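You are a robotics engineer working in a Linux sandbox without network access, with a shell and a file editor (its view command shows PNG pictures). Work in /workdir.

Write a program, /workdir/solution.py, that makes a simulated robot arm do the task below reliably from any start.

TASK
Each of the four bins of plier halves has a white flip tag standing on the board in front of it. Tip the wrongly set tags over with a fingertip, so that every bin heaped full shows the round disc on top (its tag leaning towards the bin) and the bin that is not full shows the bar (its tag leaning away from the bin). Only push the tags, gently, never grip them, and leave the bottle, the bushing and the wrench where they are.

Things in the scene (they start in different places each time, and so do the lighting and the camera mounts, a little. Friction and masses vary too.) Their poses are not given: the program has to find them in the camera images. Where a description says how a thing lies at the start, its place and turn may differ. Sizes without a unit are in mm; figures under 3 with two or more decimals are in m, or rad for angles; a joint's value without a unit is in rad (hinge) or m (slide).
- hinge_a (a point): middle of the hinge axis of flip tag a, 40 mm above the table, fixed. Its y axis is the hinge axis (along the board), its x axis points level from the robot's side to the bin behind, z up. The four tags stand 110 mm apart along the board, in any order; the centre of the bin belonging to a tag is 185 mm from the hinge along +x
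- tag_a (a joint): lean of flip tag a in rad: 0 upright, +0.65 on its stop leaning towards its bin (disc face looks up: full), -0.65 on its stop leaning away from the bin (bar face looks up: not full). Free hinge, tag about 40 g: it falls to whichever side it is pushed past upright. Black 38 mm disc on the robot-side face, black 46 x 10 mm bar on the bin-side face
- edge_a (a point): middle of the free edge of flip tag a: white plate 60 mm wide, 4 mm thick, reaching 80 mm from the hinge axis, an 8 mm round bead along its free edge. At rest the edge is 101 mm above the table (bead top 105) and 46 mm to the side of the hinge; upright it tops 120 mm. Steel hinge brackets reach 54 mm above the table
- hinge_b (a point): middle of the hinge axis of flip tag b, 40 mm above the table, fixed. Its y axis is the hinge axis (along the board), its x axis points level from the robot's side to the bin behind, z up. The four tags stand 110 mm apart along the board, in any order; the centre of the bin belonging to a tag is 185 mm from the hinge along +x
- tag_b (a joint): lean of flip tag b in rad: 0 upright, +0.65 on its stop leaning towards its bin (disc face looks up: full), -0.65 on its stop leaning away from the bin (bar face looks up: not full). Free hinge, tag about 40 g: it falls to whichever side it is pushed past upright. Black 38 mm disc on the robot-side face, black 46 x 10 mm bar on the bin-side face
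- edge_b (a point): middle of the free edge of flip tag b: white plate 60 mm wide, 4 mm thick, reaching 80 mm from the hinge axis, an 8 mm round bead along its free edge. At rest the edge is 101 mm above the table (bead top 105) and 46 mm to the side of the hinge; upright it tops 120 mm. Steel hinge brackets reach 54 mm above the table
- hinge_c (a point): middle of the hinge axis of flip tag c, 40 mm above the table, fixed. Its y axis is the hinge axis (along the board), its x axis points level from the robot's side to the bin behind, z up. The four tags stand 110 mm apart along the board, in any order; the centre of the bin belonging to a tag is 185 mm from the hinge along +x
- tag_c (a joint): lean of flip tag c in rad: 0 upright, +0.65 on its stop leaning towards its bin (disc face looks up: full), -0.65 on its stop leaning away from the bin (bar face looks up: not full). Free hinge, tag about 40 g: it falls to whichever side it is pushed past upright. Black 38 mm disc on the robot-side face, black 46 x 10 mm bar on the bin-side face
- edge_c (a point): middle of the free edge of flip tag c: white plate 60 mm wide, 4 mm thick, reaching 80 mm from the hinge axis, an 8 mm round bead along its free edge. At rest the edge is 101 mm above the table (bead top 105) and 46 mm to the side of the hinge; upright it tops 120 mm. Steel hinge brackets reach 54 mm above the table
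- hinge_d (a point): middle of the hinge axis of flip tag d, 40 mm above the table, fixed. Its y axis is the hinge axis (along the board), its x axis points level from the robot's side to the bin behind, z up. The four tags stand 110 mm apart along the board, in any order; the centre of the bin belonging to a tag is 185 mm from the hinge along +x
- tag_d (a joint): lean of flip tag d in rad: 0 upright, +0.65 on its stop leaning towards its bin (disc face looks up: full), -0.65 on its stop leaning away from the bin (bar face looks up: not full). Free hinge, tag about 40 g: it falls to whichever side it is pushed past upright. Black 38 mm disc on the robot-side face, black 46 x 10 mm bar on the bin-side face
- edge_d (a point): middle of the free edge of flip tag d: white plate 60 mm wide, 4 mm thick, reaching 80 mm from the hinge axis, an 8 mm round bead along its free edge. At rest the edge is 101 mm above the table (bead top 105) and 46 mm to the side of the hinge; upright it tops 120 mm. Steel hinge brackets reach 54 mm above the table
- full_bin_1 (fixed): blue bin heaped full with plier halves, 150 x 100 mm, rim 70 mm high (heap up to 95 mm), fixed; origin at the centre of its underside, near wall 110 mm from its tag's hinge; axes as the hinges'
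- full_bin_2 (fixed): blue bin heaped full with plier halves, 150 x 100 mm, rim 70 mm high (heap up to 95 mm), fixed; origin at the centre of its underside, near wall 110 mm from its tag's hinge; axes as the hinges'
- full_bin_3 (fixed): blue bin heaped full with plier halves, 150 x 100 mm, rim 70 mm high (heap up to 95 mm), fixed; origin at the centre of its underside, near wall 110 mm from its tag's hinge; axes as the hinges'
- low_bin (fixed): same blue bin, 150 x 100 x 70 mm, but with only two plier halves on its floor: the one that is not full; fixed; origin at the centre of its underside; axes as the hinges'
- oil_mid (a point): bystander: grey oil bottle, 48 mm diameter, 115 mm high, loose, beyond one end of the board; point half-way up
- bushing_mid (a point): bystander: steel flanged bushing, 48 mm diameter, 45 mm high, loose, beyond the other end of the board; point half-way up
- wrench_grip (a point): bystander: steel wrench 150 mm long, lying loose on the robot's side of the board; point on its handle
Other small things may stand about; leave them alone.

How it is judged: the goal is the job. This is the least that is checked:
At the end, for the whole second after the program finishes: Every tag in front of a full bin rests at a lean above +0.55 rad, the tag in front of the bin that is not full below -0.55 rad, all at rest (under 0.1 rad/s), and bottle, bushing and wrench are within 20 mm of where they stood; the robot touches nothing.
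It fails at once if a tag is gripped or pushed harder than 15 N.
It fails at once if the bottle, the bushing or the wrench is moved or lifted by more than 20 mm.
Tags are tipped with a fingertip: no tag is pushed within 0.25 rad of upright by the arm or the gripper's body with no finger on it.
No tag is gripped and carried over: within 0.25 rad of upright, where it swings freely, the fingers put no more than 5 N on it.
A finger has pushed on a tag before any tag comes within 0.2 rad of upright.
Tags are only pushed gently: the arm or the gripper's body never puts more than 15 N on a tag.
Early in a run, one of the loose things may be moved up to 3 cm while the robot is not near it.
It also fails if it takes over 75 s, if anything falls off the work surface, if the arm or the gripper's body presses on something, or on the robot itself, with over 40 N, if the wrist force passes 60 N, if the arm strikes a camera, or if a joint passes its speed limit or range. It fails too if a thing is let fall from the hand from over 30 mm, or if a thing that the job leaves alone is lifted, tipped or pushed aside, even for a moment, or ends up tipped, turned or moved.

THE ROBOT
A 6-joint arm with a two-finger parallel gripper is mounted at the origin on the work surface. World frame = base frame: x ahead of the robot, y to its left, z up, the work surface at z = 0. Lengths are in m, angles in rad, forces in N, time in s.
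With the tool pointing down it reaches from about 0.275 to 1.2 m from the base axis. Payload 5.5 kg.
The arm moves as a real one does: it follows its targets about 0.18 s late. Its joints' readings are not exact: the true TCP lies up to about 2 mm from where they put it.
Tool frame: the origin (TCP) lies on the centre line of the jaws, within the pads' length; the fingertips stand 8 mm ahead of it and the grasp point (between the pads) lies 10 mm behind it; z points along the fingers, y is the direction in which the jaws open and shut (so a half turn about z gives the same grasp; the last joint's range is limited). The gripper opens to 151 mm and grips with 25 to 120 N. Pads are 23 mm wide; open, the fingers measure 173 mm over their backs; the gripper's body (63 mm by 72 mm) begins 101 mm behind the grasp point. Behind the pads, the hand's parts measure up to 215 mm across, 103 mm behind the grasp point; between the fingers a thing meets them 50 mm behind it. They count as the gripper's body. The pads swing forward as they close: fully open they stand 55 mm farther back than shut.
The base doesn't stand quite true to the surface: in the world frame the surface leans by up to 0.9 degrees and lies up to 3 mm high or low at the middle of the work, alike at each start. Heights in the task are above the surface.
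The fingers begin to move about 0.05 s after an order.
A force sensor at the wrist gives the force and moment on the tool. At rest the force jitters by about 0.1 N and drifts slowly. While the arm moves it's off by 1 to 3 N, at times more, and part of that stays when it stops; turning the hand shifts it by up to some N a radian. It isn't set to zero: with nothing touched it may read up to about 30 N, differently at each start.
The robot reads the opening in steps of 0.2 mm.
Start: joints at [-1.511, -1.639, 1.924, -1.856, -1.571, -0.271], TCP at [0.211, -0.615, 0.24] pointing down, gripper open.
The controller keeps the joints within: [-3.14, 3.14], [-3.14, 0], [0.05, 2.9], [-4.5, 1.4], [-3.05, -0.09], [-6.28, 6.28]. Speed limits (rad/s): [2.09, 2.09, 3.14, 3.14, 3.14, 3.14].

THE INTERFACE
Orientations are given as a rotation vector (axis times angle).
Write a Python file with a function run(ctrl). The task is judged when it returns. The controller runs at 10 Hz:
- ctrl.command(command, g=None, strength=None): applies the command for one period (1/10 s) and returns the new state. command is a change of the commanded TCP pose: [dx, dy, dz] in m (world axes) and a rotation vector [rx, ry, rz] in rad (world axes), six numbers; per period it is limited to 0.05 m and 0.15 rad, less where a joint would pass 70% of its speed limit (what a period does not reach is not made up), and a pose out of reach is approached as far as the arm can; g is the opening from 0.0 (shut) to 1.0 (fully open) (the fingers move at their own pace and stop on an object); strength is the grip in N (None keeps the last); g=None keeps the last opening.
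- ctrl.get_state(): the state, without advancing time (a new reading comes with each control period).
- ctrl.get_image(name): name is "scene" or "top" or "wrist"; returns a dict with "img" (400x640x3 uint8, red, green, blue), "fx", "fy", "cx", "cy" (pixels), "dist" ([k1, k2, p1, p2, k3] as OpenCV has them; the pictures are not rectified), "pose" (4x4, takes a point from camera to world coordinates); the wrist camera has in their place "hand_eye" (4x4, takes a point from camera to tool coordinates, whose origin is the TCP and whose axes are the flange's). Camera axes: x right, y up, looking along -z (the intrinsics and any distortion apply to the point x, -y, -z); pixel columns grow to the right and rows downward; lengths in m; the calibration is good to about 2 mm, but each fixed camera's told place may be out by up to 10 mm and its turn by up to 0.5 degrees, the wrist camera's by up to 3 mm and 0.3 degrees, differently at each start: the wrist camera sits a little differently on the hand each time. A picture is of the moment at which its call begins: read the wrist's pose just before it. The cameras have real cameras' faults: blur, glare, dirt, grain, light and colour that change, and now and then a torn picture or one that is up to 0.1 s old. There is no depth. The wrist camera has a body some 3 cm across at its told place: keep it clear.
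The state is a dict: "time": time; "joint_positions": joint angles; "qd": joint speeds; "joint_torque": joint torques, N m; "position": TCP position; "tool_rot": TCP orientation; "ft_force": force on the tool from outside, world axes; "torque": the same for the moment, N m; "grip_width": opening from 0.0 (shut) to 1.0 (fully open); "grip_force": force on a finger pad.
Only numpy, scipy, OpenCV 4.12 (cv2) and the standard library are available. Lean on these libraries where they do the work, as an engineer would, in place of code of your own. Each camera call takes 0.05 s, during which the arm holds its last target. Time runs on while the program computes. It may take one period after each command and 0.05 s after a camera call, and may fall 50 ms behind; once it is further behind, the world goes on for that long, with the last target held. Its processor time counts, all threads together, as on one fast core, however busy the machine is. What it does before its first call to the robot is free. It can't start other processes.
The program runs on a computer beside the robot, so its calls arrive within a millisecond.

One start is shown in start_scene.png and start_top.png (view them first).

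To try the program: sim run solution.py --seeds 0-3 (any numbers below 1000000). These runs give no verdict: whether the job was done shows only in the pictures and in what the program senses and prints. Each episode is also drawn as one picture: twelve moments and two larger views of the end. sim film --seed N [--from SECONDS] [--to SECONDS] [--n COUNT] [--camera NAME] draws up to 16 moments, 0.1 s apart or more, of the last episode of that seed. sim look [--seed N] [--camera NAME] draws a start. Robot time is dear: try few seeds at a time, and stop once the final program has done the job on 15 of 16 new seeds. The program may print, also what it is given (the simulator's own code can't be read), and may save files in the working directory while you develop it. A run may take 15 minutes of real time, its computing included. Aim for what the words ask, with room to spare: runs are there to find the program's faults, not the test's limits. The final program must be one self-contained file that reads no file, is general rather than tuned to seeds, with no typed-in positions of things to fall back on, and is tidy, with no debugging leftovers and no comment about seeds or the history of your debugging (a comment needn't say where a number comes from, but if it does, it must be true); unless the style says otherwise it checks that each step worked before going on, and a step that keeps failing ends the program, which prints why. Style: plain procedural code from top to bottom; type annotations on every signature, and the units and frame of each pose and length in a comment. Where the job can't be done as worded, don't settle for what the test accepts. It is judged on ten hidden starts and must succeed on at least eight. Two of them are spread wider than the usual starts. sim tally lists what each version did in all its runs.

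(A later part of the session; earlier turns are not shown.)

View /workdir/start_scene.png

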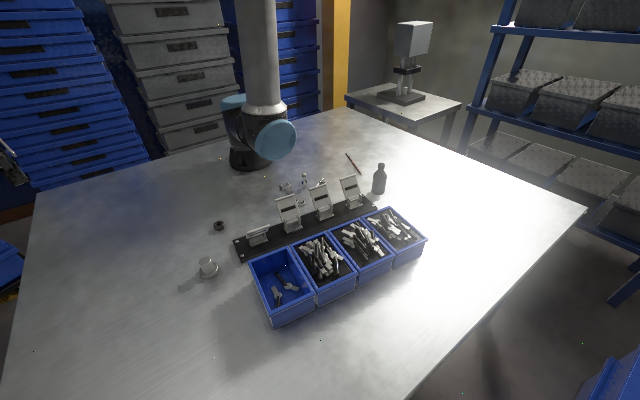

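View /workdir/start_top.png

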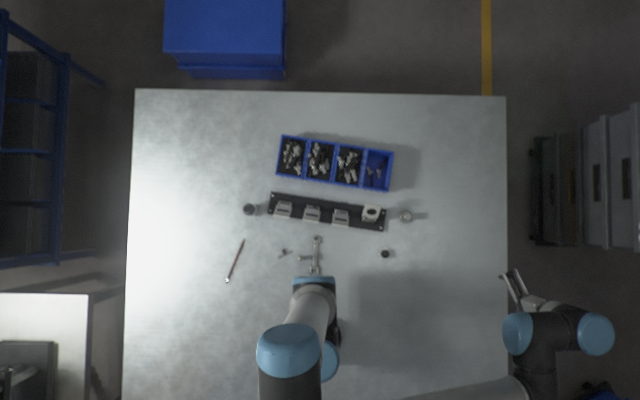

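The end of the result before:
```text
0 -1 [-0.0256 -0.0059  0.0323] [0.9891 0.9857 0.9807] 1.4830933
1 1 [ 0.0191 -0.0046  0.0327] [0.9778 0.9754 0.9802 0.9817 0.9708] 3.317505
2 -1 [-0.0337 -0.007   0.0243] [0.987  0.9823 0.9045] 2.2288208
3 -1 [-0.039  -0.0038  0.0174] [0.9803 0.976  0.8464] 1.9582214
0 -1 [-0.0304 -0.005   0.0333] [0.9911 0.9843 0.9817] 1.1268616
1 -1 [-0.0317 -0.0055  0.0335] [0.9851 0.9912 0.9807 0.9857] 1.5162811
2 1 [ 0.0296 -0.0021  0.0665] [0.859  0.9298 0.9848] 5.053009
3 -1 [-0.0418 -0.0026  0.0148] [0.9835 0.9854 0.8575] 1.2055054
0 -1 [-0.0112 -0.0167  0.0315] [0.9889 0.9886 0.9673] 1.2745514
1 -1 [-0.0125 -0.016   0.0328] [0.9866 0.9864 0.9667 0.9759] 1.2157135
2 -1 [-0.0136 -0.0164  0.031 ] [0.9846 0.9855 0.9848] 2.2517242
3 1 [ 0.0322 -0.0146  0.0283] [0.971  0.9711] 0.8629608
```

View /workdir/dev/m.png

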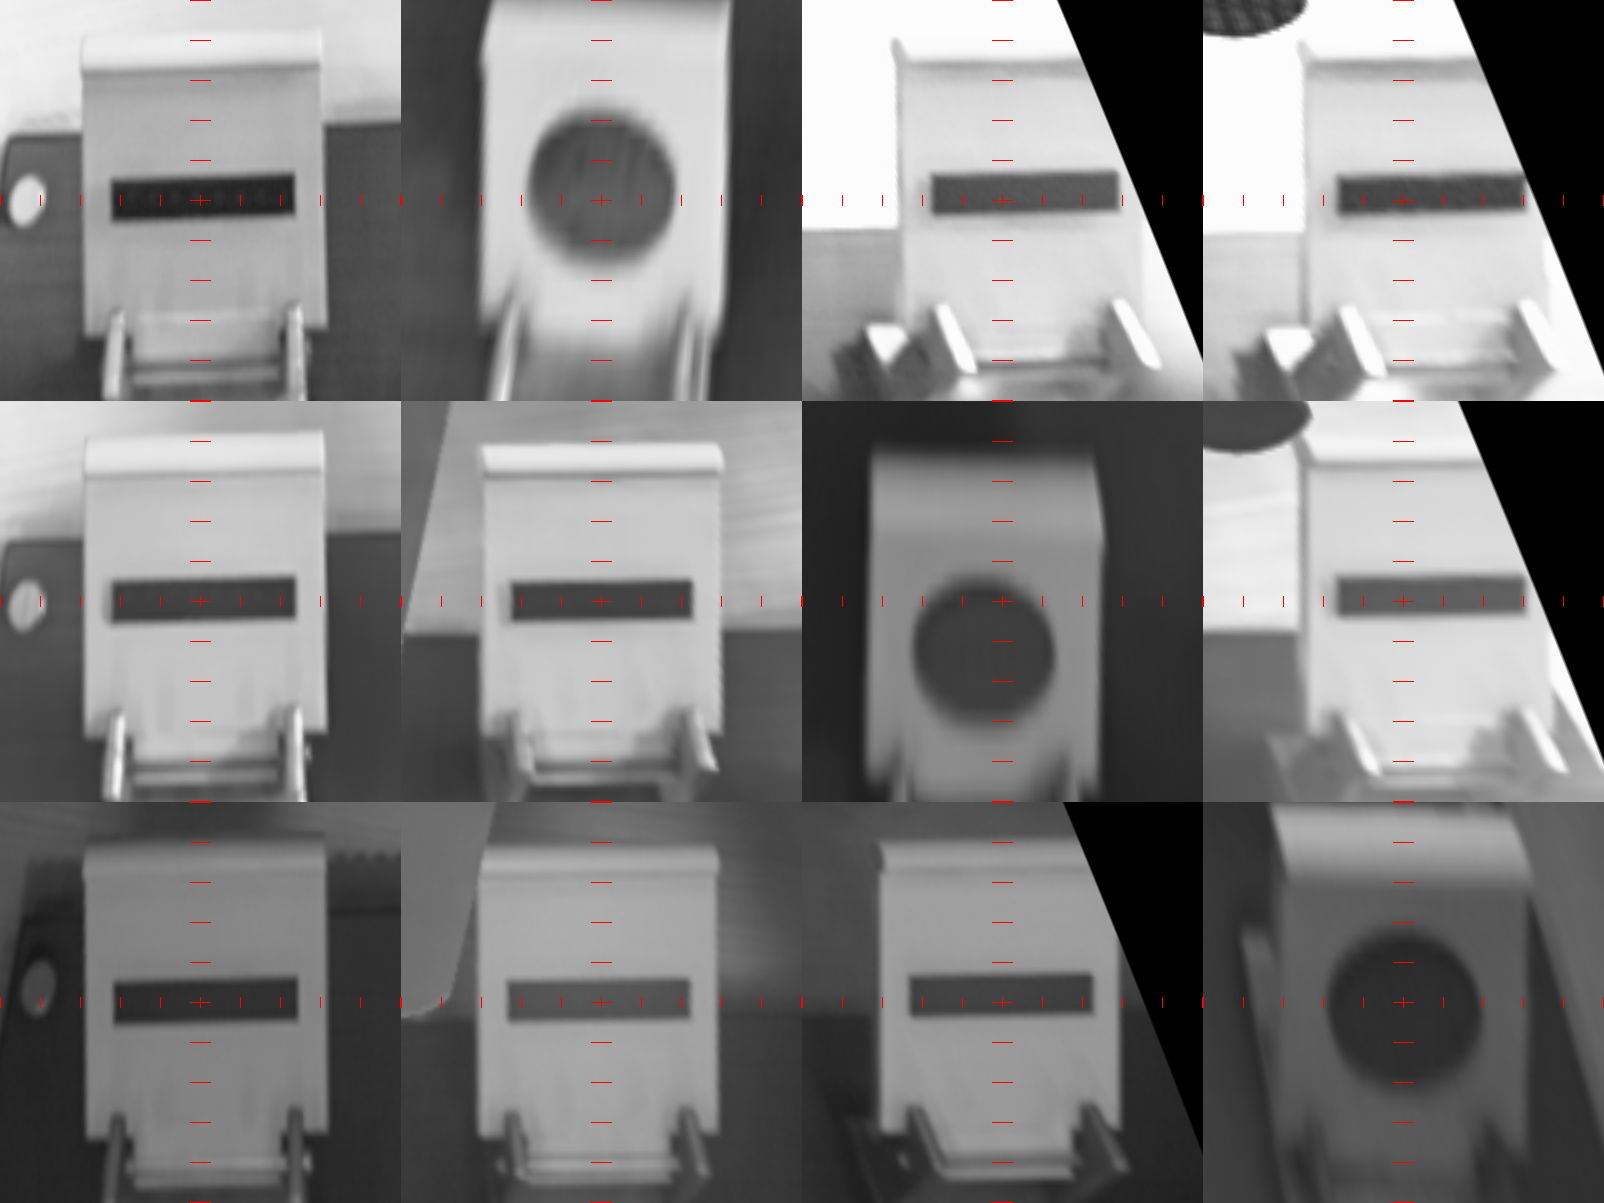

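```bash
cd /workdir; cat > solution.py <<'E'
"""Tip the flip tags so that each one shows whether its bin is full.

1. Find the row of blue bins with the top camera, then closer with the wrist camera.
2. Tell the low bin by its blue inside, which the heaps hide in the other three.
3. Read the disc or bar on each tag and fit the pose of the hinges to these marks.
4. Sweep one fingertip level through each wrong tag, just past upright, and look again.

Lengths are in m, angles in rad, forces in N, times in s. Poses are 4x4 matrices.
The row frame has its origin on the table under the middle of the line of hinges,
x towards the bins, y along the board and z up. `row` takes row points to the world.
A side is +1 for a tag leaning towards its bin (disc up) and -1 for away (bar up).
"""
from typing import Any

import cv2
import numpy as np
from scipy.optimize import least_squares
from scipy.spatial.transform import Rotation

# The station, in the row frame (m).
TAG_Y = (np.arange(4) - 1.5) * 0.110  # each tag and its bin, along the board
HINGE_Z = 0.040
STOP_LEAN = 0.65  # rad
BEAD_REACH = 0.050  # level distance from the hinge to the outside of a resting bead
MARK_RADIUS = 0.040  # from the hinge along the plate to the centre of the disc or bar
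PLATE_HALF_THICKNESS = 0.002
DISC_RADIUS = 0.019
BAR_HALF_SIZE = (0.005, 0.023)  # up the plate, along the hinge
BIN_X = 0.185
BIN_HALF_SIZE = (0.075, 0.050)
RIM_Z = 0.070

# The hand. It is turned a little for pushing, so that only one finger meets the tag.
OPENING = 0.02  # share of the full opening: too narrow to admit a tag
STRENGTH = 25.0  # N
PUSH_TURN = 0.35  # rad about the vertical
TIP_AHEAD = 0.008  # m from the TCP down to the fingertips
FINGER_LEAD = 0.015  # m from the TCP to the leading corner of the turned finger

# The push, in the row frame (m).
PUSH_Z = 0.089 + TIP_AHEAD  # TCP height: fingertip below the bead, above the bin rims
CLEAR_Z = 0.170  # TCP height: fingertip above the tags and the bottle
START_GAP = 0.015  # between finger and bead on the way down
PAST_HINGE = 0.014  # where the leading corner stops: the tag then leans about 0.3 rad

# TCP places for the wrist camera, in the row frame (m).
BIN_VIEW = np.array([0.155, 0.0, 0.38])
TAG_VIEWS = np.array([[-0.05, 0.06, 0.31], [-0.05, -0.06, 0.31]])
CHECK_X = -0.04  # for looking at a single tag from CLEAR_Z
RETRY_SHIFTS = np.array([[0.0, 0.0, 0.0], [-0.015, 0.02, 0.02], [0.015, -0.02, 0.04]])

PERIOD = 0.1  # s
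TRAVEL_SPEED = 0.35  # m/s at the fastest point of a move
NEAR_SPEED = 0.10  # m/s
PUSH_SPEED = 0.06  # m/s
TURN_SPEED = 0.9  # rad/s
FORCE_LIMIT = 7.0  # N of change at the wrist that ends a guarded move
LAST_PUSH_TIME = 62.0  # s; a later push would not finish in time
TRIES = 3

MIN_ROW_SCORE = 0.45  # normalised correlation with the pattern of rims
MIN_MARK_SCORE = 0.80  # normalised correlation with a disc or bar
MAX_FIT_ERROR = 3.0  # pixels


class StepFailed(Exception):
    """A step did not work, and the job cannot go on."""


# ---------------------------------------------------------------- geometry

def make_pose(position: np.ndarray, rotation: Rotation) -> np.ndarray:
    """Pose from a position (m) and a rotation, both in the parent frame."""
    pose = np.eye(4)
    pose[:3, :3] = rotation.as_matrix()
    pose[:3, 3] = position
    return pose


def transform(pose: np.ndarray, points: np.ndarray) -> np.ndarray:
    """Take points (..., 3; m) from the pose's own frame to its parent frame."""
    return points @ pose[:3, :3].T + pose[:3, 3]


def tcp_pose(state: dict) -> np.ndarray:
    """Pose of the TCP in the world frame (m)."""
    return make_pose(state["position"], Rotation.from_rotvec(state["tool_rot"]))


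def hand_pose(row: np.ndarray, place: np.ndarray, turn: float = 0.0) -> np.ndarray:
    """World pose of the TCP pointing down at `place` (row frame, m), turned by `turn` (rad)."""
    return row @ make_pose(place, Rotation.from_euler("xz", [np.pi, turn]))


def mark_pose(tag: int, side: int) -> np.ndarray:
    """Row-frame pose (m) of a resting tag's upper mark: y along the hinge, z up the plate."""
    hinge = np.array([0.0, TAG_Y[tag], HINGE_Z])
    pose = make_pose(hinge, Rotation.from_euler("y", side * STOP_LEAN))
    pose[:3, 3] = transform(pose, np.array([-side * PLATE_HALF_THICKNESS, 0.0, MARK_RADIUS]))
    return pose


def grid(half_rows: float, half_columns: float, step: float) -> tuple[np.ndarray, np.ndarray]:
    """Row and column coordinates (m) of a grid centred on zero."""
    rows, columns = round(half_rows / step), round(half_columns / step)
    along_rows, along_columns = np.mgrid[-rows:rows + 1, -columns:columns + 1] * step
    return along_rows, along_columns


# ---------------------------------------------------------------- motion

def settle(ctrl: Any) -> dict:
    """Hold the target until the arm has caught up with it; return the state."""
    state = ctrl.command(np.zeros(6))
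    for _ in range(15):
        before = np.array(state["joint_positions"])
        state = ctrl.command(np.zeros(6))
        if np.abs(state["joint_positions"] - before).max() < 3e-4:
            break
    return state


def pose_error(state: dict, goal: np.ndarray) -> np.ndarray:
    """Shift (m) and rotation vector (rad) from the TCP to the world pose `goal`, world axes."""
    now = tcp_pose(state)
    turn = Rotation.from_matrix(goal[:3, :3] @ now[:3, :3].T).as_rotvec()
    return np.concatenate([goal[:3, 3] - now[:3, 3], turn])


def move(ctrl: Any, goal: np.ndarray, speed: float, guarded: bool = False) -> bool:
    """Move the TCP in a line to the world pose `goal` (m), at up to `speed` (m/s).

    A guarded move that meets resistance takes its last steps back and returns False.
    """
    state = ctrl.get_state()
    rest_force = np.array(state["ft_force"])
    for _ in range(TRIES):
        error = pose_error(state, goal)
        duration = max(np.linalg.norm(error[:3]) / speed, np.linalg.norm(error[3:]) / TURN_SPEED)
        count = max(6, int(np.ceil(np.pi / 2 * duration / PERIOD)))
        shares = np.diff(-np.cos(np.linspace(0.0, np.pi, count + 1))) / 2
        for index, share in enumerate(shares):
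            state = ctrl.command(error * share, g=OPENING, strength=STRENGTH)
            if guarded and np.linalg.norm(state["ft_force"] - rest_force) > FORCE_LIMIT:
                ctrl.command(-error * shares[max(0, index - 3):index + 1].sum())
                settle(ctrl)
                return False
        state = settle(ctrl)
        error = pose_error(state, goal)
        if np.linalg.norm(error[:3]) < 0.002 and np.linalg.norm(error[3:]) < 0.01:
            return True
    raise StepFailed(f"the arm does not reach {np.round(goal[:3, 3], 3)}")


# ---------------------------------------------------------------- vision

def take_view(ctrl: Any, camera: str) -> dict:
    """Median of three pictures with the arm at rest; "pose" takes camera to world (m)."""
    hand = tcp_pose(ctrl.get_state())
    shots = [ctrl.get_image(camera) for _ in range(3)]
    view = dict(shots[-1])
    view["img"] = np.median([shot["img"] for shot in shots], axis=0).astype(np.float32)
    if camera == "wrist":
        view["pose"] = hand @ view["hand_eye"]
    return view


def project(view: dict, points: np.ndarray) -> np.ndarray:
    """Pixels (..., 2) at which world points (..., 3; m) appear."""
    local = transform(np.linalg.inv(view["pose"]), points) * [1.0, -1.0, -1.0]
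    matrix = np.array([[view["fx"], 0.0, view["cx"]], [0.0, view["fy"], view["cy"]], [0.0, 0.0, 1.0]])
    pixels, _ = cv2.projectPoints(
        local.reshape(-1, 3), np.zeros(3), np.zeros(3), matrix, np.asarray(view["dist"], float))
    return pixels.reshape(*points.shape[:-1], 2)


def sample(view: dict, channel: np.ndarray, points: np.ndarray) -> np.ndarray:
    """Values of a picture channel over a grid of world points (rows, columns, 3; m)."""
    return cv2.remap(channel, project(view, points).astype(np.float32), None, cv2.INTER_LINEAR)


def best_match(picture: np.ndarray, pattern: np.ndarray, step: float) -> tuple[float, np.ndarray]:
    """Best correlation and its (row, column) offset (m) from the middle; `step` is m per cell."""
    scores = cv2.matchTemplate(picture, pattern.astype(np.float32), cv2.TM_CCOEFF_NORMED)
    peak = np.array(np.unravel_index(scores.argmax(), scores.shape))
    return float(scores.max()), (peak - (np.array(scores.shape) - 1) / 2) * step


def blueness(view: dict) -> np.ndarray:
    """How blue each pixel is, from 0 to 1, largely whatever its brightness."""
    red, green, blue = cv2.split(cv2.GaussianBlur(view["img"], (0, 0), 0.7))
    return np.clip((blue - np.maximum(red, green)) / (blue + 15.0), 0.0, 1.0)


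def find_row(view: dict, centre: np.ndarray, half_size: tuple[float, float],
             turns: np.ndarray) -> np.ndarray | None:
    """World pose (m) of the row frame from the four blue rims, or None if they are not seen.

    The search covers +-`half_size` (m) in x and y of the world pose `centre`, which lies
    on the table, and the given `turns` (rad) about its z axis.
    """
    step = 0.004
    x, y = grid(*half_size, step)
    picture = sample(view, blueness(view), transform(centre, np.dstack([x, y, np.full_like(x, RIM_Z)])))
    x, y = grid(0.18, 0.26, step)
    best_score, row = MIN_ROW_SCORE, None
    for turn in turns:
        across = x * np.cos(turn) + y * np.sin(turn)
        along = y * np.cos(turn) - x * np.sin(turn)
        from_bin = np.abs(along[..., None] - TAG_Y).min(axis=-1)
        outside = np.maximum(np.abs(across) - BIN_HALF_SIZE[0], from_bin - BIN_HALF_SIZE[1])
        pattern = np.exp(-(outside / 0.006) ** 2) + 0.25 * (outside < 0)
        score, offset = best_match(picture, pattern, step)
        if score > best_score:
            rotation = Rotation.from_euler("z", turn)
            origin = np.append(offset, 0.0) - rotation.apply([BIN_X, 0.0, 0.0])
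            best_score, row = score, centre @ make_pose(origin, rotation)
    return row


def find_low_bin(view: dict, row: np.ndarray) -> int | None:
    """Index of the one bin that is blue inside, or None if none stands out."""
    blue = blueness(view)
    x, y = grid(BIN_HALF_SIZE[0] - 0.02, BIN_HALF_SIZE[1] - 0.018, 0.002)
    inside = np.dstack([x + BIN_X, y, np.full_like(x, RIM_Z)])
    levels = np.array([sample(view, blue, transform(row, inside + [0.0, bin_y, 0.0])).mean()
                       for bin_y in TAG_Y])
    second, first = np.sort(levels)[-2:]
    return int(levels.argmax()) if first > 1.5 * second + 0.05 else None


def match_mark(view: dict, row: np.ndarray, tag: int, side: int) -> tuple[float, np.ndarray]:
    """Correlation with the mark that a tag shows when resting on `side`, and the mark's pixel."""
    step = 0.0005
    face = row @ mark_pose(tag, side)
    up, along = grid(0.024, 0.025, step)
    if side > 0:
        outside = np.hypot(up, along) - DISC_RADIUS
    else:
        outside = np.maximum(np.abs(up) - BAR_HALF_SIZE[0], np.abs(along) - BAR_HALF_SIZE[1])
    pattern = np.clip(0.5 + outside / 0.003, 0.0, 1.0)
    up, along = grid(0.044, 0.040, step)
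    points = transform(face, np.dstack([np.zeros_like(up), along, up]))
    picture = sample(view, cv2.cvtColor(view["img"], cv2.COLOR_RGB2GRAY), points)
    score, offset = best_match(picture, pattern, step)
    return score, project(view, transform(face, np.array([0.0, offset[1], offset[0]])))


def read_tag(view: dict, row: np.ndarray, tag: int) -> tuple[int, np.ndarray] | None:
    """The side a tag rests on and the pixel of its mark, or None if that is not clear."""
    matches = {side: match_mark(view, row, tag, side) for side in (1, -1)}
    for side, (score, pixel) in matches.items():
        if score > max(MIN_MARK_SCORE, matches[-side][0] + 0.1):
            return side, pixel
    return None


def fit_tags(views: list[dict], row: np.ndarray) -> tuple[np.ndarray, list[int]] | None:
    """Row pose (world, m) fitted to the marks and each tag's side, or None if they disagree."""
    sides, sightings = [], []
    for tag in range(len(TAG_Y)):
        readings = [(view, *reading) for view in views if (reading := read_tag(view, row, tag))]
        seen_sides = {side for _, side, _ in readings}
        if len(seen_sides) != 1:
            return None
        sides.append(seen_sides.pop())
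        sightings += [(view, mark_pose(tag, side)[:3, 3], pixel) for view, side, pixel in readings]
    if len(sightings) < len(TAG_Y) * len(views) - 1:
        return None

    def corrected(change: np.ndarray) -> np.ndarray:
        """The row after a shift (m), a roll and a turn (rad) in its own frame."""
        return row @ make_pose(change[:3], Rotation.from_euler("xz", change[3:]))

    def errors(change: np.ndarray) -> np.ndarray:
        """Pixel errors of all sightings."""
        pose = corrected(change)
        return np.concatenate([project(view, transform(pose, mark)) - pixel
                               for view, mark, pixel in sightings])

    fit = least_squares(errors, np.zeros(5))
    if np.abs(fit.fun).max() > MAX_FIT_ERROR:
        return None
    return corrected(fit.x), sides


# ---------------------------------------------------------------- the steps of the job

def locate_row(ctrl: Any) -> np.ndarray:
    """Rough world pose (m) of the row frame, from the top camera."""
    workspace = make_pose(np.array([0.70, 0.0, 0.0]), Rotation.identity())  # world frame, m
    for _ in range(TRIES):
        turns = np.radians(np.arange(-39.0, 40.0, 1.5))
        row = find_row(take_view(ctrl, "top"), workspace, (0.42, 0.60), turns)
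        if row is not None:
            return row
        settle(ctrl)
    raise StepFailed("the top camera does not show the row of bins")


def survey_bins(ctrl: Any, row: np.ndarray) -> tuple[np.ndarray, list[int]]:
    """Better world pose (m) of the row frame, and the side each tag should rest on."""
    bins = row @ make_pose(np.array([BIN_X, 0.0, 0.0]), Rotation.identity())
    for shift in RETRY_SHIFTS:
        move(ctrl, hand_pose(row, BIN_VIEW + shift), TRAVEL_SPEED)
        view = take_view(ctrl, "wrist")
        found = find_row(view, bins, (0.22, 0.30), np.radians(np.arange(-4.0, 4.1, 0.5)))
        low_bin = None if found is None else find_low_bin(view, found)
        if low_bin is not None:
            return found, [-1 if tag == low_bin else 1 for tag in range(len(TAG_Y))]
    raise StepFailed("the wrist camera does not show which bin is not full")


def survey_tags(ctrl: Any, row: np.ndarray) -> tuple[np.ndarray, list[int]]:
    """Exact world pose (m) of the row frame, and the side each tag rests on."""
    for shift in RETRY_SHIFTS:
        views = []
        for place in TAG_VIEWS:
            move(ctrl, hand_pose(row, place + shift), TRAVEL_SPEED)
            views.append(take_view(ctrl, "wrist"))
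        result = fit_tags(views, row)
        if result is not None:
            return result
    raise StepFailed("the wrist camera does not show all four tags resting on a stop")


def tip_tag(ctrl: Any, row: np.ndarray, tag: int, side: int) -> bool:
    """Push a tag over to `side`, lift the hand clear and return whether it is seen there."""
    start_x = -side * (BEAD_REACH + START_GAP + FINGER_LEAD)  # TCP, row frame, m
    end_x = side * (PAST_HINGE - FINGER_LEAD)
    above, start, end, check = (
        hand_pose(row, np.array([x, TAG_Y[tag], z]), PUSH_TURN)
        for x, z in ((start_x, CLEAR_Z), (start_x, PUSH_Z), (end_x, PUSH_Z), (CHECK_X, CLEAR_Z)))

    move(ctrl, above, TRAVEL_SPEED)
    if not (move(ctrl, start, NEAR_SPEED, guarded=True) and move(ctrl, end, PUSH_SPEED, guarded=True)):
        print(f"tag {tag}: the finger met resistance")
    lifted = tcp_pose(ctrl.get_state())
    lifted[2, 3] = above[2, 3]
    move(ctrl, lifted, TRAVEL_SPEED)
    move(ctrl, check, TRAVEL_SPEED)
    reading = read_tag(take_view(ctrl, "wrist"), row, tag)
    return reading is not None and reading[0] == side


def set_tags(ctrl: Any) -> None:
    """Survey the station and tip wrong tags until a fresh survey finds them all right."""
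    row, wanted = survey_bins(ctrl, locate_row(ctrl))
    row, sides = survey_tags(ctrl, row)
    print(f"tags, from the robot's right: sides {sides}, wanted {wanted}")
    for _ in range(TRIES):
        if sides == wanted:
            return
        for tag in np.flatnonzero(np.not_equal(sides, wanted)):
            if ctrl.get_state()["time"] > LAST_PUSH_TIME:
                raise StepFailed(f"no time is left to tip tag {tag}")
            if not tip_tag(ctrl, row, tag, wanted[tag]):
                print(f"tag {tag}: not seen to have tipped, surveying again")
                break
        row, sides = survey_tags(ctrl, row)
    if sides != wanted:
        raise StepFailed(f"the tags still rest on sides {sides} instead of {wanted}")


def run(ctrl: Any) -> None:
    """Do the job, or print why it cannot be done."""
    try:
        set_tags(ctrl)
    except StepFailed as failure:
        print(f"stopped: {failure}")
    else:
        print("done: every tag matches its bin")
E
cat > dev/mk.sh <<'E'
# instrumented copy of the solution
cat /workdir/solution.py > /workdir/dev/dbg.py
cat >> /workdir/dev/dbg.py <<'F'
import pickle,time
np.set_printoptions(precision=4,suppress=True,linewidth=200)
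_V=[];_tv=take_view;_mm=match_mark;_ft=fit_tags;_mv=move;_fr=find_row;_run=run;_ls=least_squares;_bm=best_match;_S=[];_B=[]
def take_view(c,n):
    v=_tv(c,n);_V.append({**v,'img':v['img'].astype(np.uint8)});return v
def best_match(*a):
    r=_bm(*a);_B.append(r[0]);return r
def match_mark(*a):
    r=_mm(*a);_S.append(r[0]);return r
def least_squares(*a):
    r=_ls(*a);print(' fit',r.x,'err %.2f'%abs(r.fun).max());return r
def find_row(v,*a):
    _B.clear();r=_fr(v,*a);print(' row %.2f'%max(_B),r[:3,3],np.arctan2(r[1,0],r[0,0]).round(3))
    if 'hand_eye' in v:
        b=blueness(v);x,y=grid(.055,.032,.002);i=np.dstack([x+BIN_X,y,x*0+RIM_Z]);print(' blue',np.array([sample(v,b,transform(r,i+[0,k,0])).mean() for k in TAG_Y]))
    return r
class W:
    def __init__(s,c):s.c=c;s.F=[]
    def __getattr__(s,n):return getattr(s.c,n)
    def command(s,*a,**k):
        r=s.c.command(*a,**k);s.F.append(r['ft_force']);return r
_G=[]
def move(c,g,sp,guarded=False):
    c.F=[];f=c.get_state()['ft_force'];r=_mv(c,g,sp,guarded)
    if guarded:_G.append((round(c.get_state()['time'],1),round(float(np.linalg.norm(np.array(c.F)-f,axis=1).max()),1)))
    return r
def run(c):
    _run(W(c));s=np.array(_S).reshape(-1,2);print(' marks: worst right %.2f best wrong %.2f'%(s.max(1).min(),s.min(1).max()));print(' guarded',[(float(a),b) for a,b in _G])
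    pickle.dump(_V,open(f'/workdir/dev/v_{int(time.time()*1000)}.pkl','wb'))
F
E
sh dev/mk.sh; sim run dev/dbg.py --seeds 0-1
```

```text
seed 0: ran (28.41 s, 0.31 s of it while the program computed)
  peaks (forces smoothed over 0.04 s; joint_speed as a share of its limit): {'wrist_N': 1.83, 'joint_speed': 0.33}
  printed:
     row 0.79 [ 0.5373 -0.0071  0.    ] -0.157
     row 0.75 [ 0.532  -0.0152  0.    ] -0.131
     blue [0.0123 0.0082 0.0066 0.3349]
     fit [-0.0006  0.0026  0.0001 -0.0041  0.0009] err 2.26
    tags, from the robot's right: sides [-1, 1, -1, -1], wanted [1, 1, 1, -1]
     fit [0.0009 0.0001 0.0001 0.0008 0.0029] err 1.82
    done: every tag matches its bin
     marks: worst right 0.99 best wrong 0.51
     guarded [(10.8, 1.4), (13.3, 1.3), (19.2, 1.3), (21.7, 1.0)]
seed 1: ran (28.27 s, 0.28 s of it while the program computed)
  peaks (forces smoothed over 0.04 s; joint_speed as a share of its limit): {'wrist_N': 1.83, 'joint_speed': 0.34}
  printed:
     row 0.79 [0.5086 0.1159 0.    ] 0.131
     row 0.80 [0.5225 0.1023 0.    ] 0.148
     blue [0.0343 0.0333 0.3498 0.0313]
     fit [-0.0008  0.0018 -0.0001 -0.0049 -0.0052] err 1.53
    tags, from the robot's right: sides [-1, -1, -1, 1], wanted [1, 1, -1, 1]
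     fit [ 0.0009  0.0002 -0.0003  0.0001  0.0062] err 2.07
    done: every tag matches its bin
     marks: worst right 0.99 best wrong 0.52
     guarded [(11.2, 1.2), (13.6, 1.7), (18.9, 0.9), (21.4, 1.5)]
seed 0 drawn, picture: /workdir/pics/film_6_0.png
seed 1 drawn, picture: /workdir/pics/film_6_1.png
2 run
```

View /workdir/pics/film_6_0.png

```bash
cd /workdir; sim film --seed 0 --from 10.8 --to 13.8 --n 16 --camera wrist;  sim film --seed 0 --from 10.8 --to 13.8 --n 12 --camera scene
```

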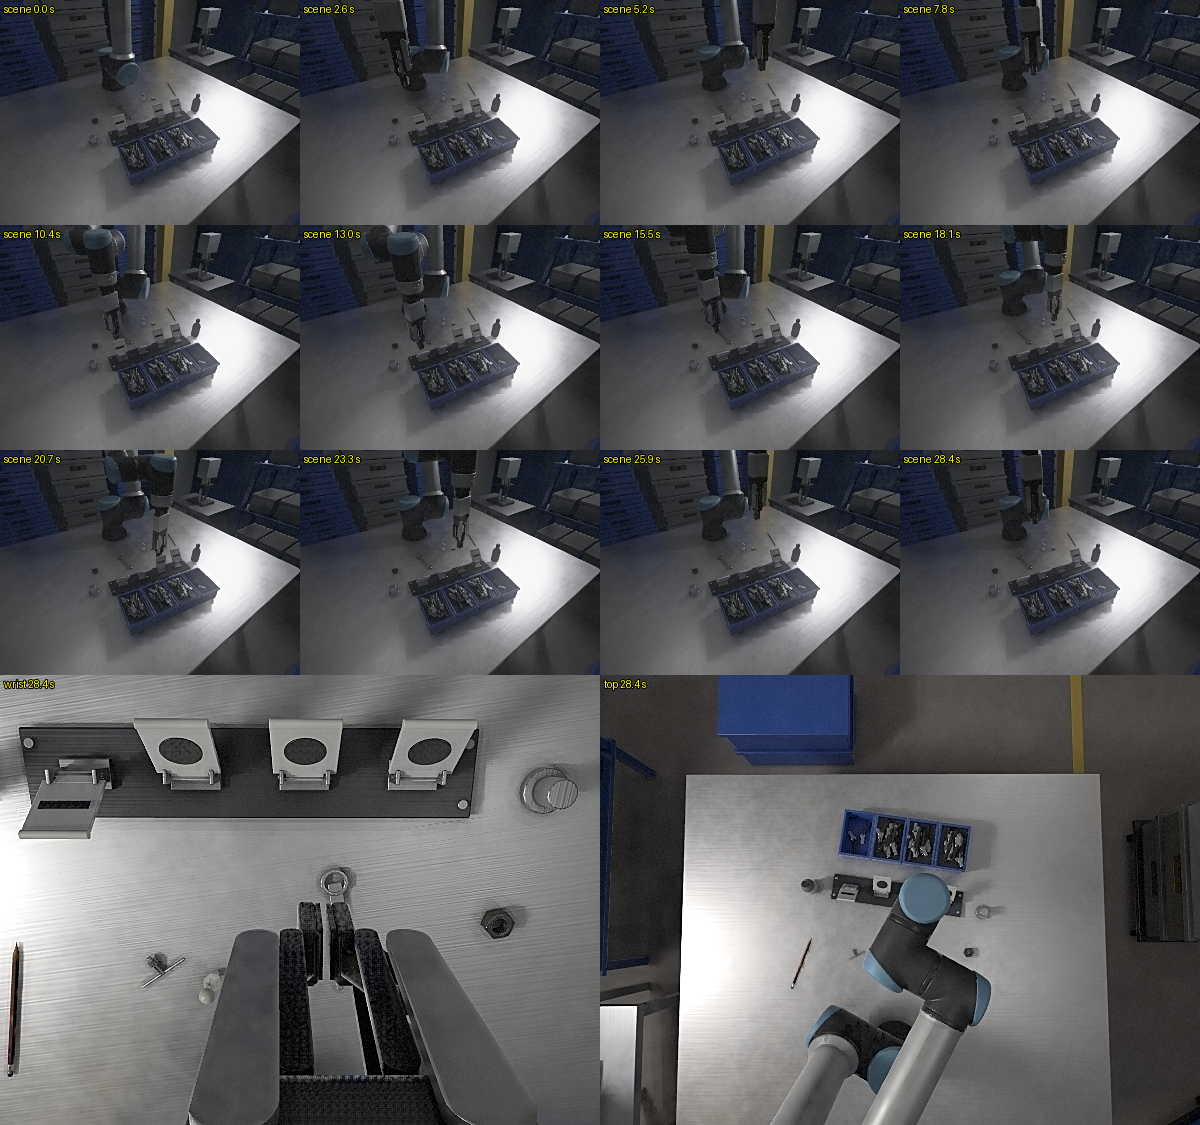

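```text
picture: /workdir/pics/part_0_0.png
picture: /workdir/pics/part_1_0.png
```

View /workdir/pics/part_0_0.png

View /workdir/pics/part_1_0.png

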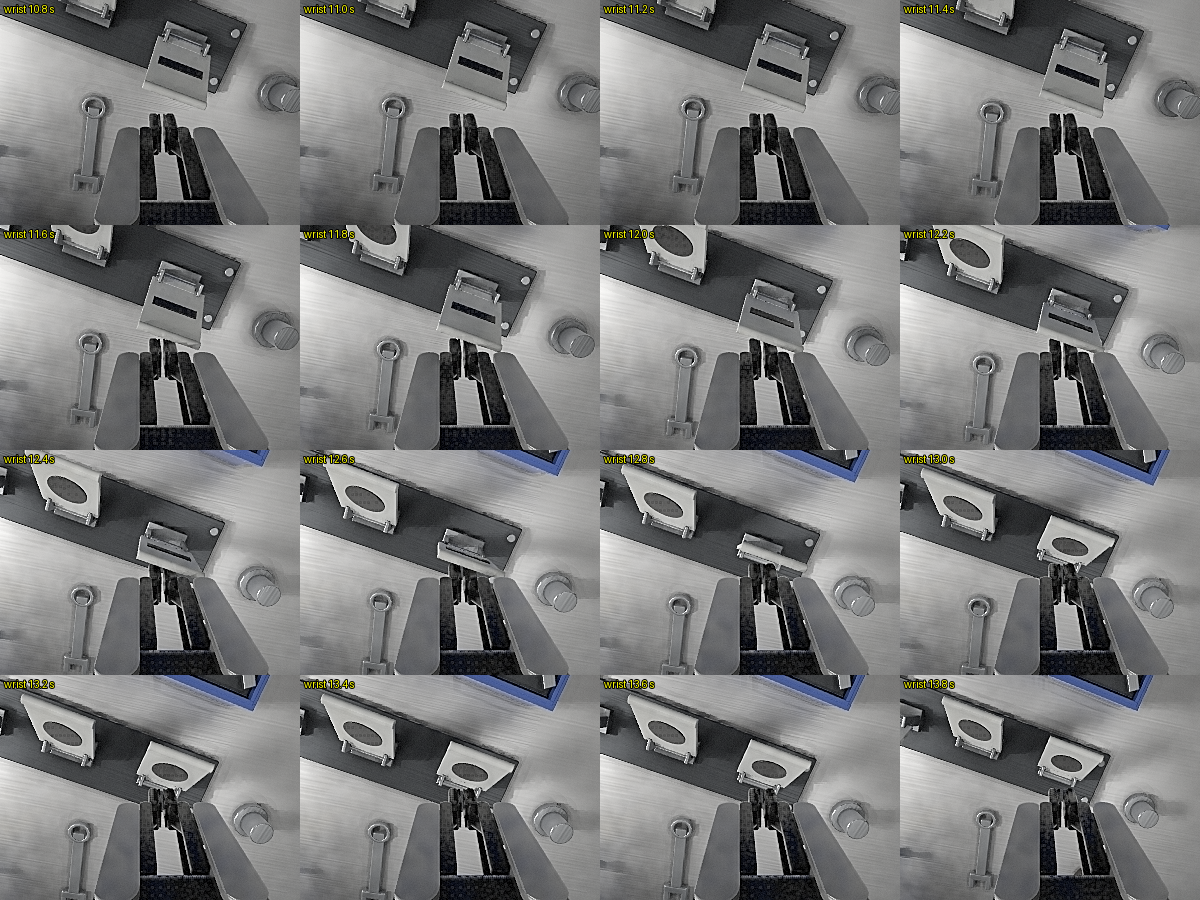

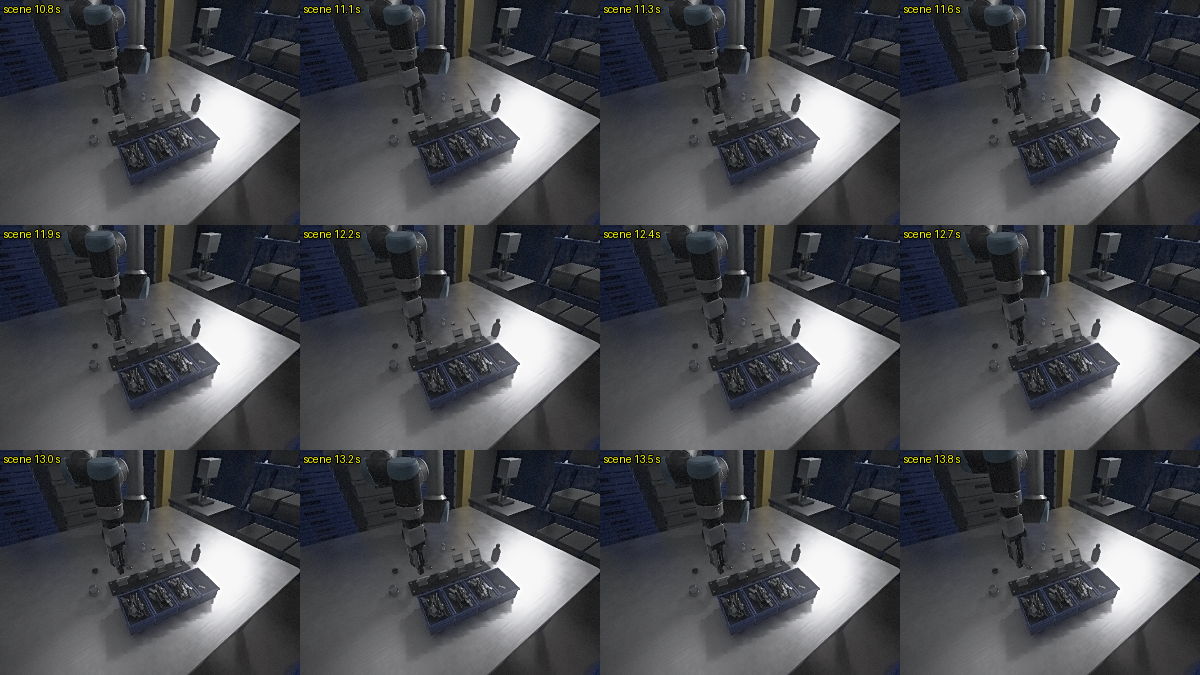

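```bash
cd /workdir; cat solution.py > dev/geo.py; cat >> dev/geo.py <<'E'
def run(ctrl):
    import pickle
    cam=ctrl.get_image('scene')['pose'][:3,3];d=np.array([-.83,.555,0]);out=[]
    move(ctrl,hand_pose(np.eye(4),np.array([.6,-.25,.45])),.4)
    for t in (-.59,-.59+np.pi/2):
        move(ctrl,hand_pose(np.eye(4),cam+.27*d+[0,0,-.1],t),.3)
        out.append((take_view(ctrl,'scene'),tcp_pose(ctrl.get_state())))
    pickle.dump(out,open('/workdir/dev/geo.pkl','wb'))
E
sim run dev/geo.py --seeds 2; cd dev; cat > g2.py <<'E'
import sys;sys.path.insert(0,'..')
from solution import *;import pickle,glob,solution
np.set_printoptions(precision=2,suppress=True,linewidth=200)
o=[]
for k,(v,T) in enumerate(pickle.load(open('geo.pkl','rb'))):
    a,b=grid(.07,.06,.0002);z=-.04+a
    P=np.dstack([a*0+.012,b,z]) if k==0 else np.dstack([b,a*0+.01,z])
    im=sample(v,v['img'],transform(T,P));im=(255*(im/255)**.6).clip(0,255).astype(np.uint8)[...,::-1].copy()
    for r in range(0,700,50):cv2.line(im,(0,r),(60,r),(0,0,255));cv2.putText(im,str(r//5-110),(60,r+4),0,.4,(0,0,255))
    o.append(im)
cv2.imwrite('m.png',np.hstack(o))
ls=solution.least_squares
def L(*a):
    r=ls(*a);print(r.fun.reshape(-1,2).T);return r
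solution.least_squares=L
for f in sorted(glob.glob('v_*')):
    V=pickle.load(open(f,'rb'))
    for v in V:v['img']=v['img'].astype(np.float32)
    row=find_row(V[1],make_pose(np.array([.7,0,0]),Rotation.identity()),(.3,.45),np.radians(np.arange(-12,12,.5)))
    print(fit_tags(V[2:4],row)[1]);print(fit_tags(V[-2:],row)[1],V[2]['fx'],V[2]['cx'],V[2]['dist'])
E
python3 g2.py
```

View /workdir/dev/m.png

```text
seed 2: ran (9.55 s)
  peaks (forces smoothed over 0.04 s; joint_speed as a share of its limit): {'wrist_N': 1.25, 'joint_speed': 0.32}
seed 2 drawn, picture: /workdir/pics/film_7_2.png
1 run
[[ 0.32 -0.27  0.19 -0.32  0.19 -0.31  0.48 -0.22]
 [-0.02 -1.48  2.22  0.23  0.45 -1.01  0.51 -0.99]]
[-1, 1, -1, -1]
[[ 0.17 -0.47  0.16  0.14  0.04 -0.06  0.41 -0.3 ]
 [ 0.48 -1.18  1.16 -0.82  1.51 -0.14  0.42 -1.46]]
[1, 1, 1, -1] 443.9 323.68 [0.16 0.   0.   0.   0.  ]
[[ 0.01 -0.16  0.15 -0.26  0.28 -0.3   0.64 -0.31]
 [ 1.01 -0.47  0.74 -1.07  0.13 -1.33  1.31 -0.39]]
[-1, -1, -1, 1]
[[ 0.19 -0.26  0.24 -0.34  0.33 -0.22  0.55 -0.39]
 [ 1.16 -0.86  1.3  -0.69 -0.26 -2.08  1.66 -0.38]]
[1, 1, -1, 1] 443.9 323.68 [0.16 0.   0.   0.   0.  ]
```

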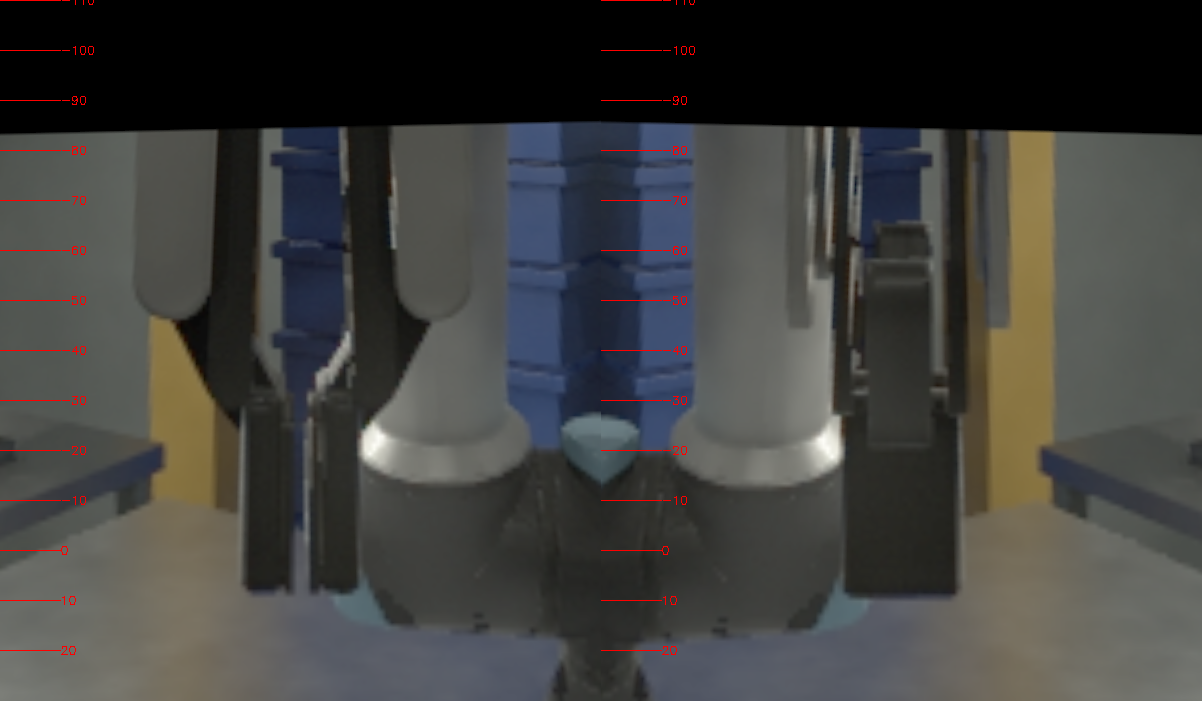

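```bash
cd /workdir; python3 - <<'E'
s=open('solution.py').read()
def r(a,b):
    global s
    assert s.count(a)==1,a
    s=s.replace(a,b)
r("4. Sweep one fingertip level through each wrong tag, just past upright, and look again.","4. Push each wrong tag just past upright with one fingertip, and look again.")
r("""# The push, in the row frame (m).
PUSH_Z = 0.089 + TIP_AHEAD  # TCP height: fingertip below the bead, above the bin rims
""","""# The push, in the row frame (m). It rises with the bead, to keep the bead on the fingertip.
START_Z = 0.086 + TIP_AHEAD  # TCP height: fingertip below the resting bead, above the bin rims
END_Z = 0.102 + TIP_AHEAD  # TCP height: fingertip below the upright bead
""")
r("PAST_HINGE = 0.014","PAST_HINGE = 0.018")
r("(start_x, PUSH_Z), (end_x, PUSH_Z)","(start_x, START_Z), (end_x, END_Z)")
r("MAX_FIT_ERROR = 3.0","MAX_FIT_ERROR = 6.0")
open('solution.py','w').write(s)
E
sh dev/mk.sh; rm dev/v_*; sim run dev/dbg.py --seeds 10-13
```

```text
seed 10: ran (28.88 s, 0.28 s of it while the program computed)
  peaks (forces smoothed over 0.04 s; joint_speed as a share of its limit): {'wrist_N': 1.82, 'joint_speed': 0.33}
  printed:
     row 0.76 [ 0.536  -0.0407  0.    ] -0.105
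     row 0.73 [ 0.5394 -0.0467  0.    ] -0.096
     blue [0.0294 0.0275 0.3616 0.0324]
     fit [-0.0019  0.0007 -0.0017 -0.0032  0.0054] err 2.14
    tags, from the robot's right: sides [-1, 1, -1, -1], wanted [1, 1, -1, 1]
     fit [ 0.0008  0.      0.      0.0008 -0.0003] err 1.94
    done: every tag matches its bin
     marks: worst right 0.96 best wrong 0.57
     guarded [(10.6, 1.2), (13.2, 1.1), (19.4, 1.0), (22.1, 1.5)]
seed 11: ran (27.97 s, 0.27 s of it while the program computed)
  peaks (forces smoothed over 0.04 s; joint_speed as a share of its limit): {'wrist_N': 1.82, 'joint_speed': 0.33}
  printed:
     row 0.82 [ 0.4646 -0.1039  0.    ] -0.131
     row 0.72 [ 0.476  -0.1094  0.    ] -0.131
     blue [0.0174 0.0141 0.0103 0.4185]
     fit [-0.0025 -0.0001 -0.0007 -0.0125  0.0031] err 1.99
    tags, from the robot's right: sides [-1, 1, -1, -1], wanted [1, 1, 1, -1]
     fit [ 0.0008  0.0001 -0.0001  0.001   0.0025] err 1.60
    done: every tag matches its bin
     marks: worst right 0.99 best wrong 0.46
     guarded [(10.3, 0.9), (12.9, 1.1), (18.7, 1.2), (21.3, 0.9)]
seed 12: ran (28.47 s, 0.27 s of it while the program computed)
  peaks (forces smoothed over 0.04 s; joint_speed as a share of its limit): {'wrist_N': 1.85, 'joint_speed': 0.35}
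  printed:
     row 0.79 [0.468  0.1913 0.    ] -0.105
     row 0.77 [0.4708 0.1797 0.    ] -0.087
     blue [0.0309 0.0302 0.0303 0.4004]
     fit [ 0.0006  0.0019  0.0004 -0.0087  0.0067] err 1.23
    tags, from the robot's right: sides [1, -1, -1, -1], wanted [1, 1, 1, -1]
     fit [ 0.001   0.0003 -0.0003  0.0104 -0.0005] err 1.31
    done: every tag matches its bin
     marks: worst right 0.97 best wrong 0.54
     guarded [(11.2, 1.2), (13.9, 1.5), (19.2, 1.5), (21.8, 1.3)]
seed 13: ran (28.75 s, 0.25 s of it while the program computed)
  peaks (forces smoothed over 0.04 s; joint_speed as a share of its limit): {'wrist_N': 1.83, 'joint_speed': 0.3}
  printed:
     row 0.74 [0.5636 0.0505 0.    ] -0.079
     row 0.73 [0.5504 0.0363 0.    ] -0.061
     blue [0.3855 0.0157 0.0156 0.0146]
     fit [ 0.0008  0.0002  0.0005 -0.0135 -0.0001] err 1.78
    tags, from the robot's right: sides [-1, -1, 1, -1], wanted [-1, 1, 1, 1]
     fit [ 0.0007 -0.0003 -0.0005 -0.0056 -0.0027] err 1.38
    done: every tag matches its bin
     marks: worst right 0.99 best wrong 0.49
     guarded [(10.9, 1.0), (13.6, 1.0), (19.4, 1.1), (22.0, 1.1)]
seed 10 drawn, picture: /workdir/pics/film_11_10.png
seed 11 drawn, picture: /workdir/pics/film_11_11.png
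seed 12 drawn, picture: /workdir/pics/film_11_12.png
seed 13 drawn, picture: /workdir/pics/film_11_13.png
4 run
```

```bash
cd /workdir; sim run solution.py --seeds 100-107
```

```text
seed 100: ran (28.07 s, 0.27 s of it while the program computed)
  peaks (forces smoothed over 0.04 s; joint_speed as a share of its limit): {'wrist_N': 1.83, 'joint_speed': 0.3}
  printed:
    tags, from the robot's right: sides [-1, 1, -1, -1], wanted [-1, 1, 1, 1]
    done: every tag matches its bin
seed 101: ran (28.83 s, 0.23 s of it while the program computed)
  peaks (forces smoothed over 0.04 s; joint_speed as a share of its limit): {'wrist_N': 1.83, 'joint_speed': 0.34}
  printed:
    tags, from the robot's right: sides [-1, 1, -1, -1], wanted [1, 1, 1, -1]
    done: every tag matches its bin
seed 102: ran (28.45 s, 0.25 s of it while the program computed)
  peaks (forces smoothed over 0.04 s; joint_speed as a share of its limit): {'wrist_N': 1.83, 'joint_speed': 0.31}
  printed:
    tags, from the robot's right: sides [1, -1, -1, -1], wanted [1, -1, 1, 1]
    done: every tag matches its bin
seed 103: ran (43.96 s, 0.26 s of it while the program computed)
  peaks (forces smoothed over 0.04 s; joint_speed as a share of its limit): {'wrist_N': 1.81, 'joint_speed': 0.31}
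  printed:
    tags, from the robot's right: sides [1, -1, -1, -1], wanted [-1, 1, 1, 1]
    done: every tag matches its bin
seed 104: ran (44.24 s, 0.24 s of it while the program computed)
  peaks (forces smoothed over 0.04 s; joint_speed as a share of its limit): {'wrist_N': 1.83, 'joint_speed': 0.32}
  printed:
    tags, from the robot's right: sides [-1, -1, -1, 1], wanted [1, 1, 1, -1]
    tag 3: not seen to have tipped, surveying again
    done: every tag matches its bin
seed 105: ran (44.45 s, 0.25 s of it while the program computed)
  peaks (forces smoothed over 0.04 s; joint_speed as a share of its limit): {'wrist_N': 2.63, 'joint_speed': 0.34}
  printed:
    tags, from the robot's right: sides [-1, -1, -1, 1], wanted [1, 1, 1, -1]
    done: every tag matches its bin
seed 106: ran (27.54 s, 0.24 s of it while the program computed)
  peaks (forces smoothed over 0.04 s; joint_speed as a share of its limit): {'wrist_N': 1.82, 'joint_speed': 0.28}
  printed:
    tags, from the robot's right: sides [1, -1, -1, -1], wanted [1, 1, 1, -1]
    done: every tag matches its bin
seed 107: ran (28.94 s, 0.24 s of it while the program computed)
  peaks (forces smoothed over 0.04 s; joint_speed as a share of its limit): {'wrist_N': 2.06, 'joint_speed': 0.34}
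  printed:
    tags, from the robot's right: sides [-1, 1, -1, -1], wanted [1, 1, -1, 1]
    done: every tag matches its bin
seed 100 drawn, picture: /workdir/pics/film_19_100.png
seed 101 drawn, picture: /workdir/pics/film_19_101.png
seed 102 drawn, picture: /workdir/pics/film_19_102.png
seed 103 drawn, picture: /workdir/pics/film_19_103.png
seed 104 drawn, picture: /workdir/pics/film_19_104.png
seed 105 drawn, picture: /workdir/pics/film_19_105.png
seed 106 drawn, picture: /workdir/pics/film_19_106.png
seed 107 drawn, picture: /workdir/pics/film_19_107.png
8 run
```

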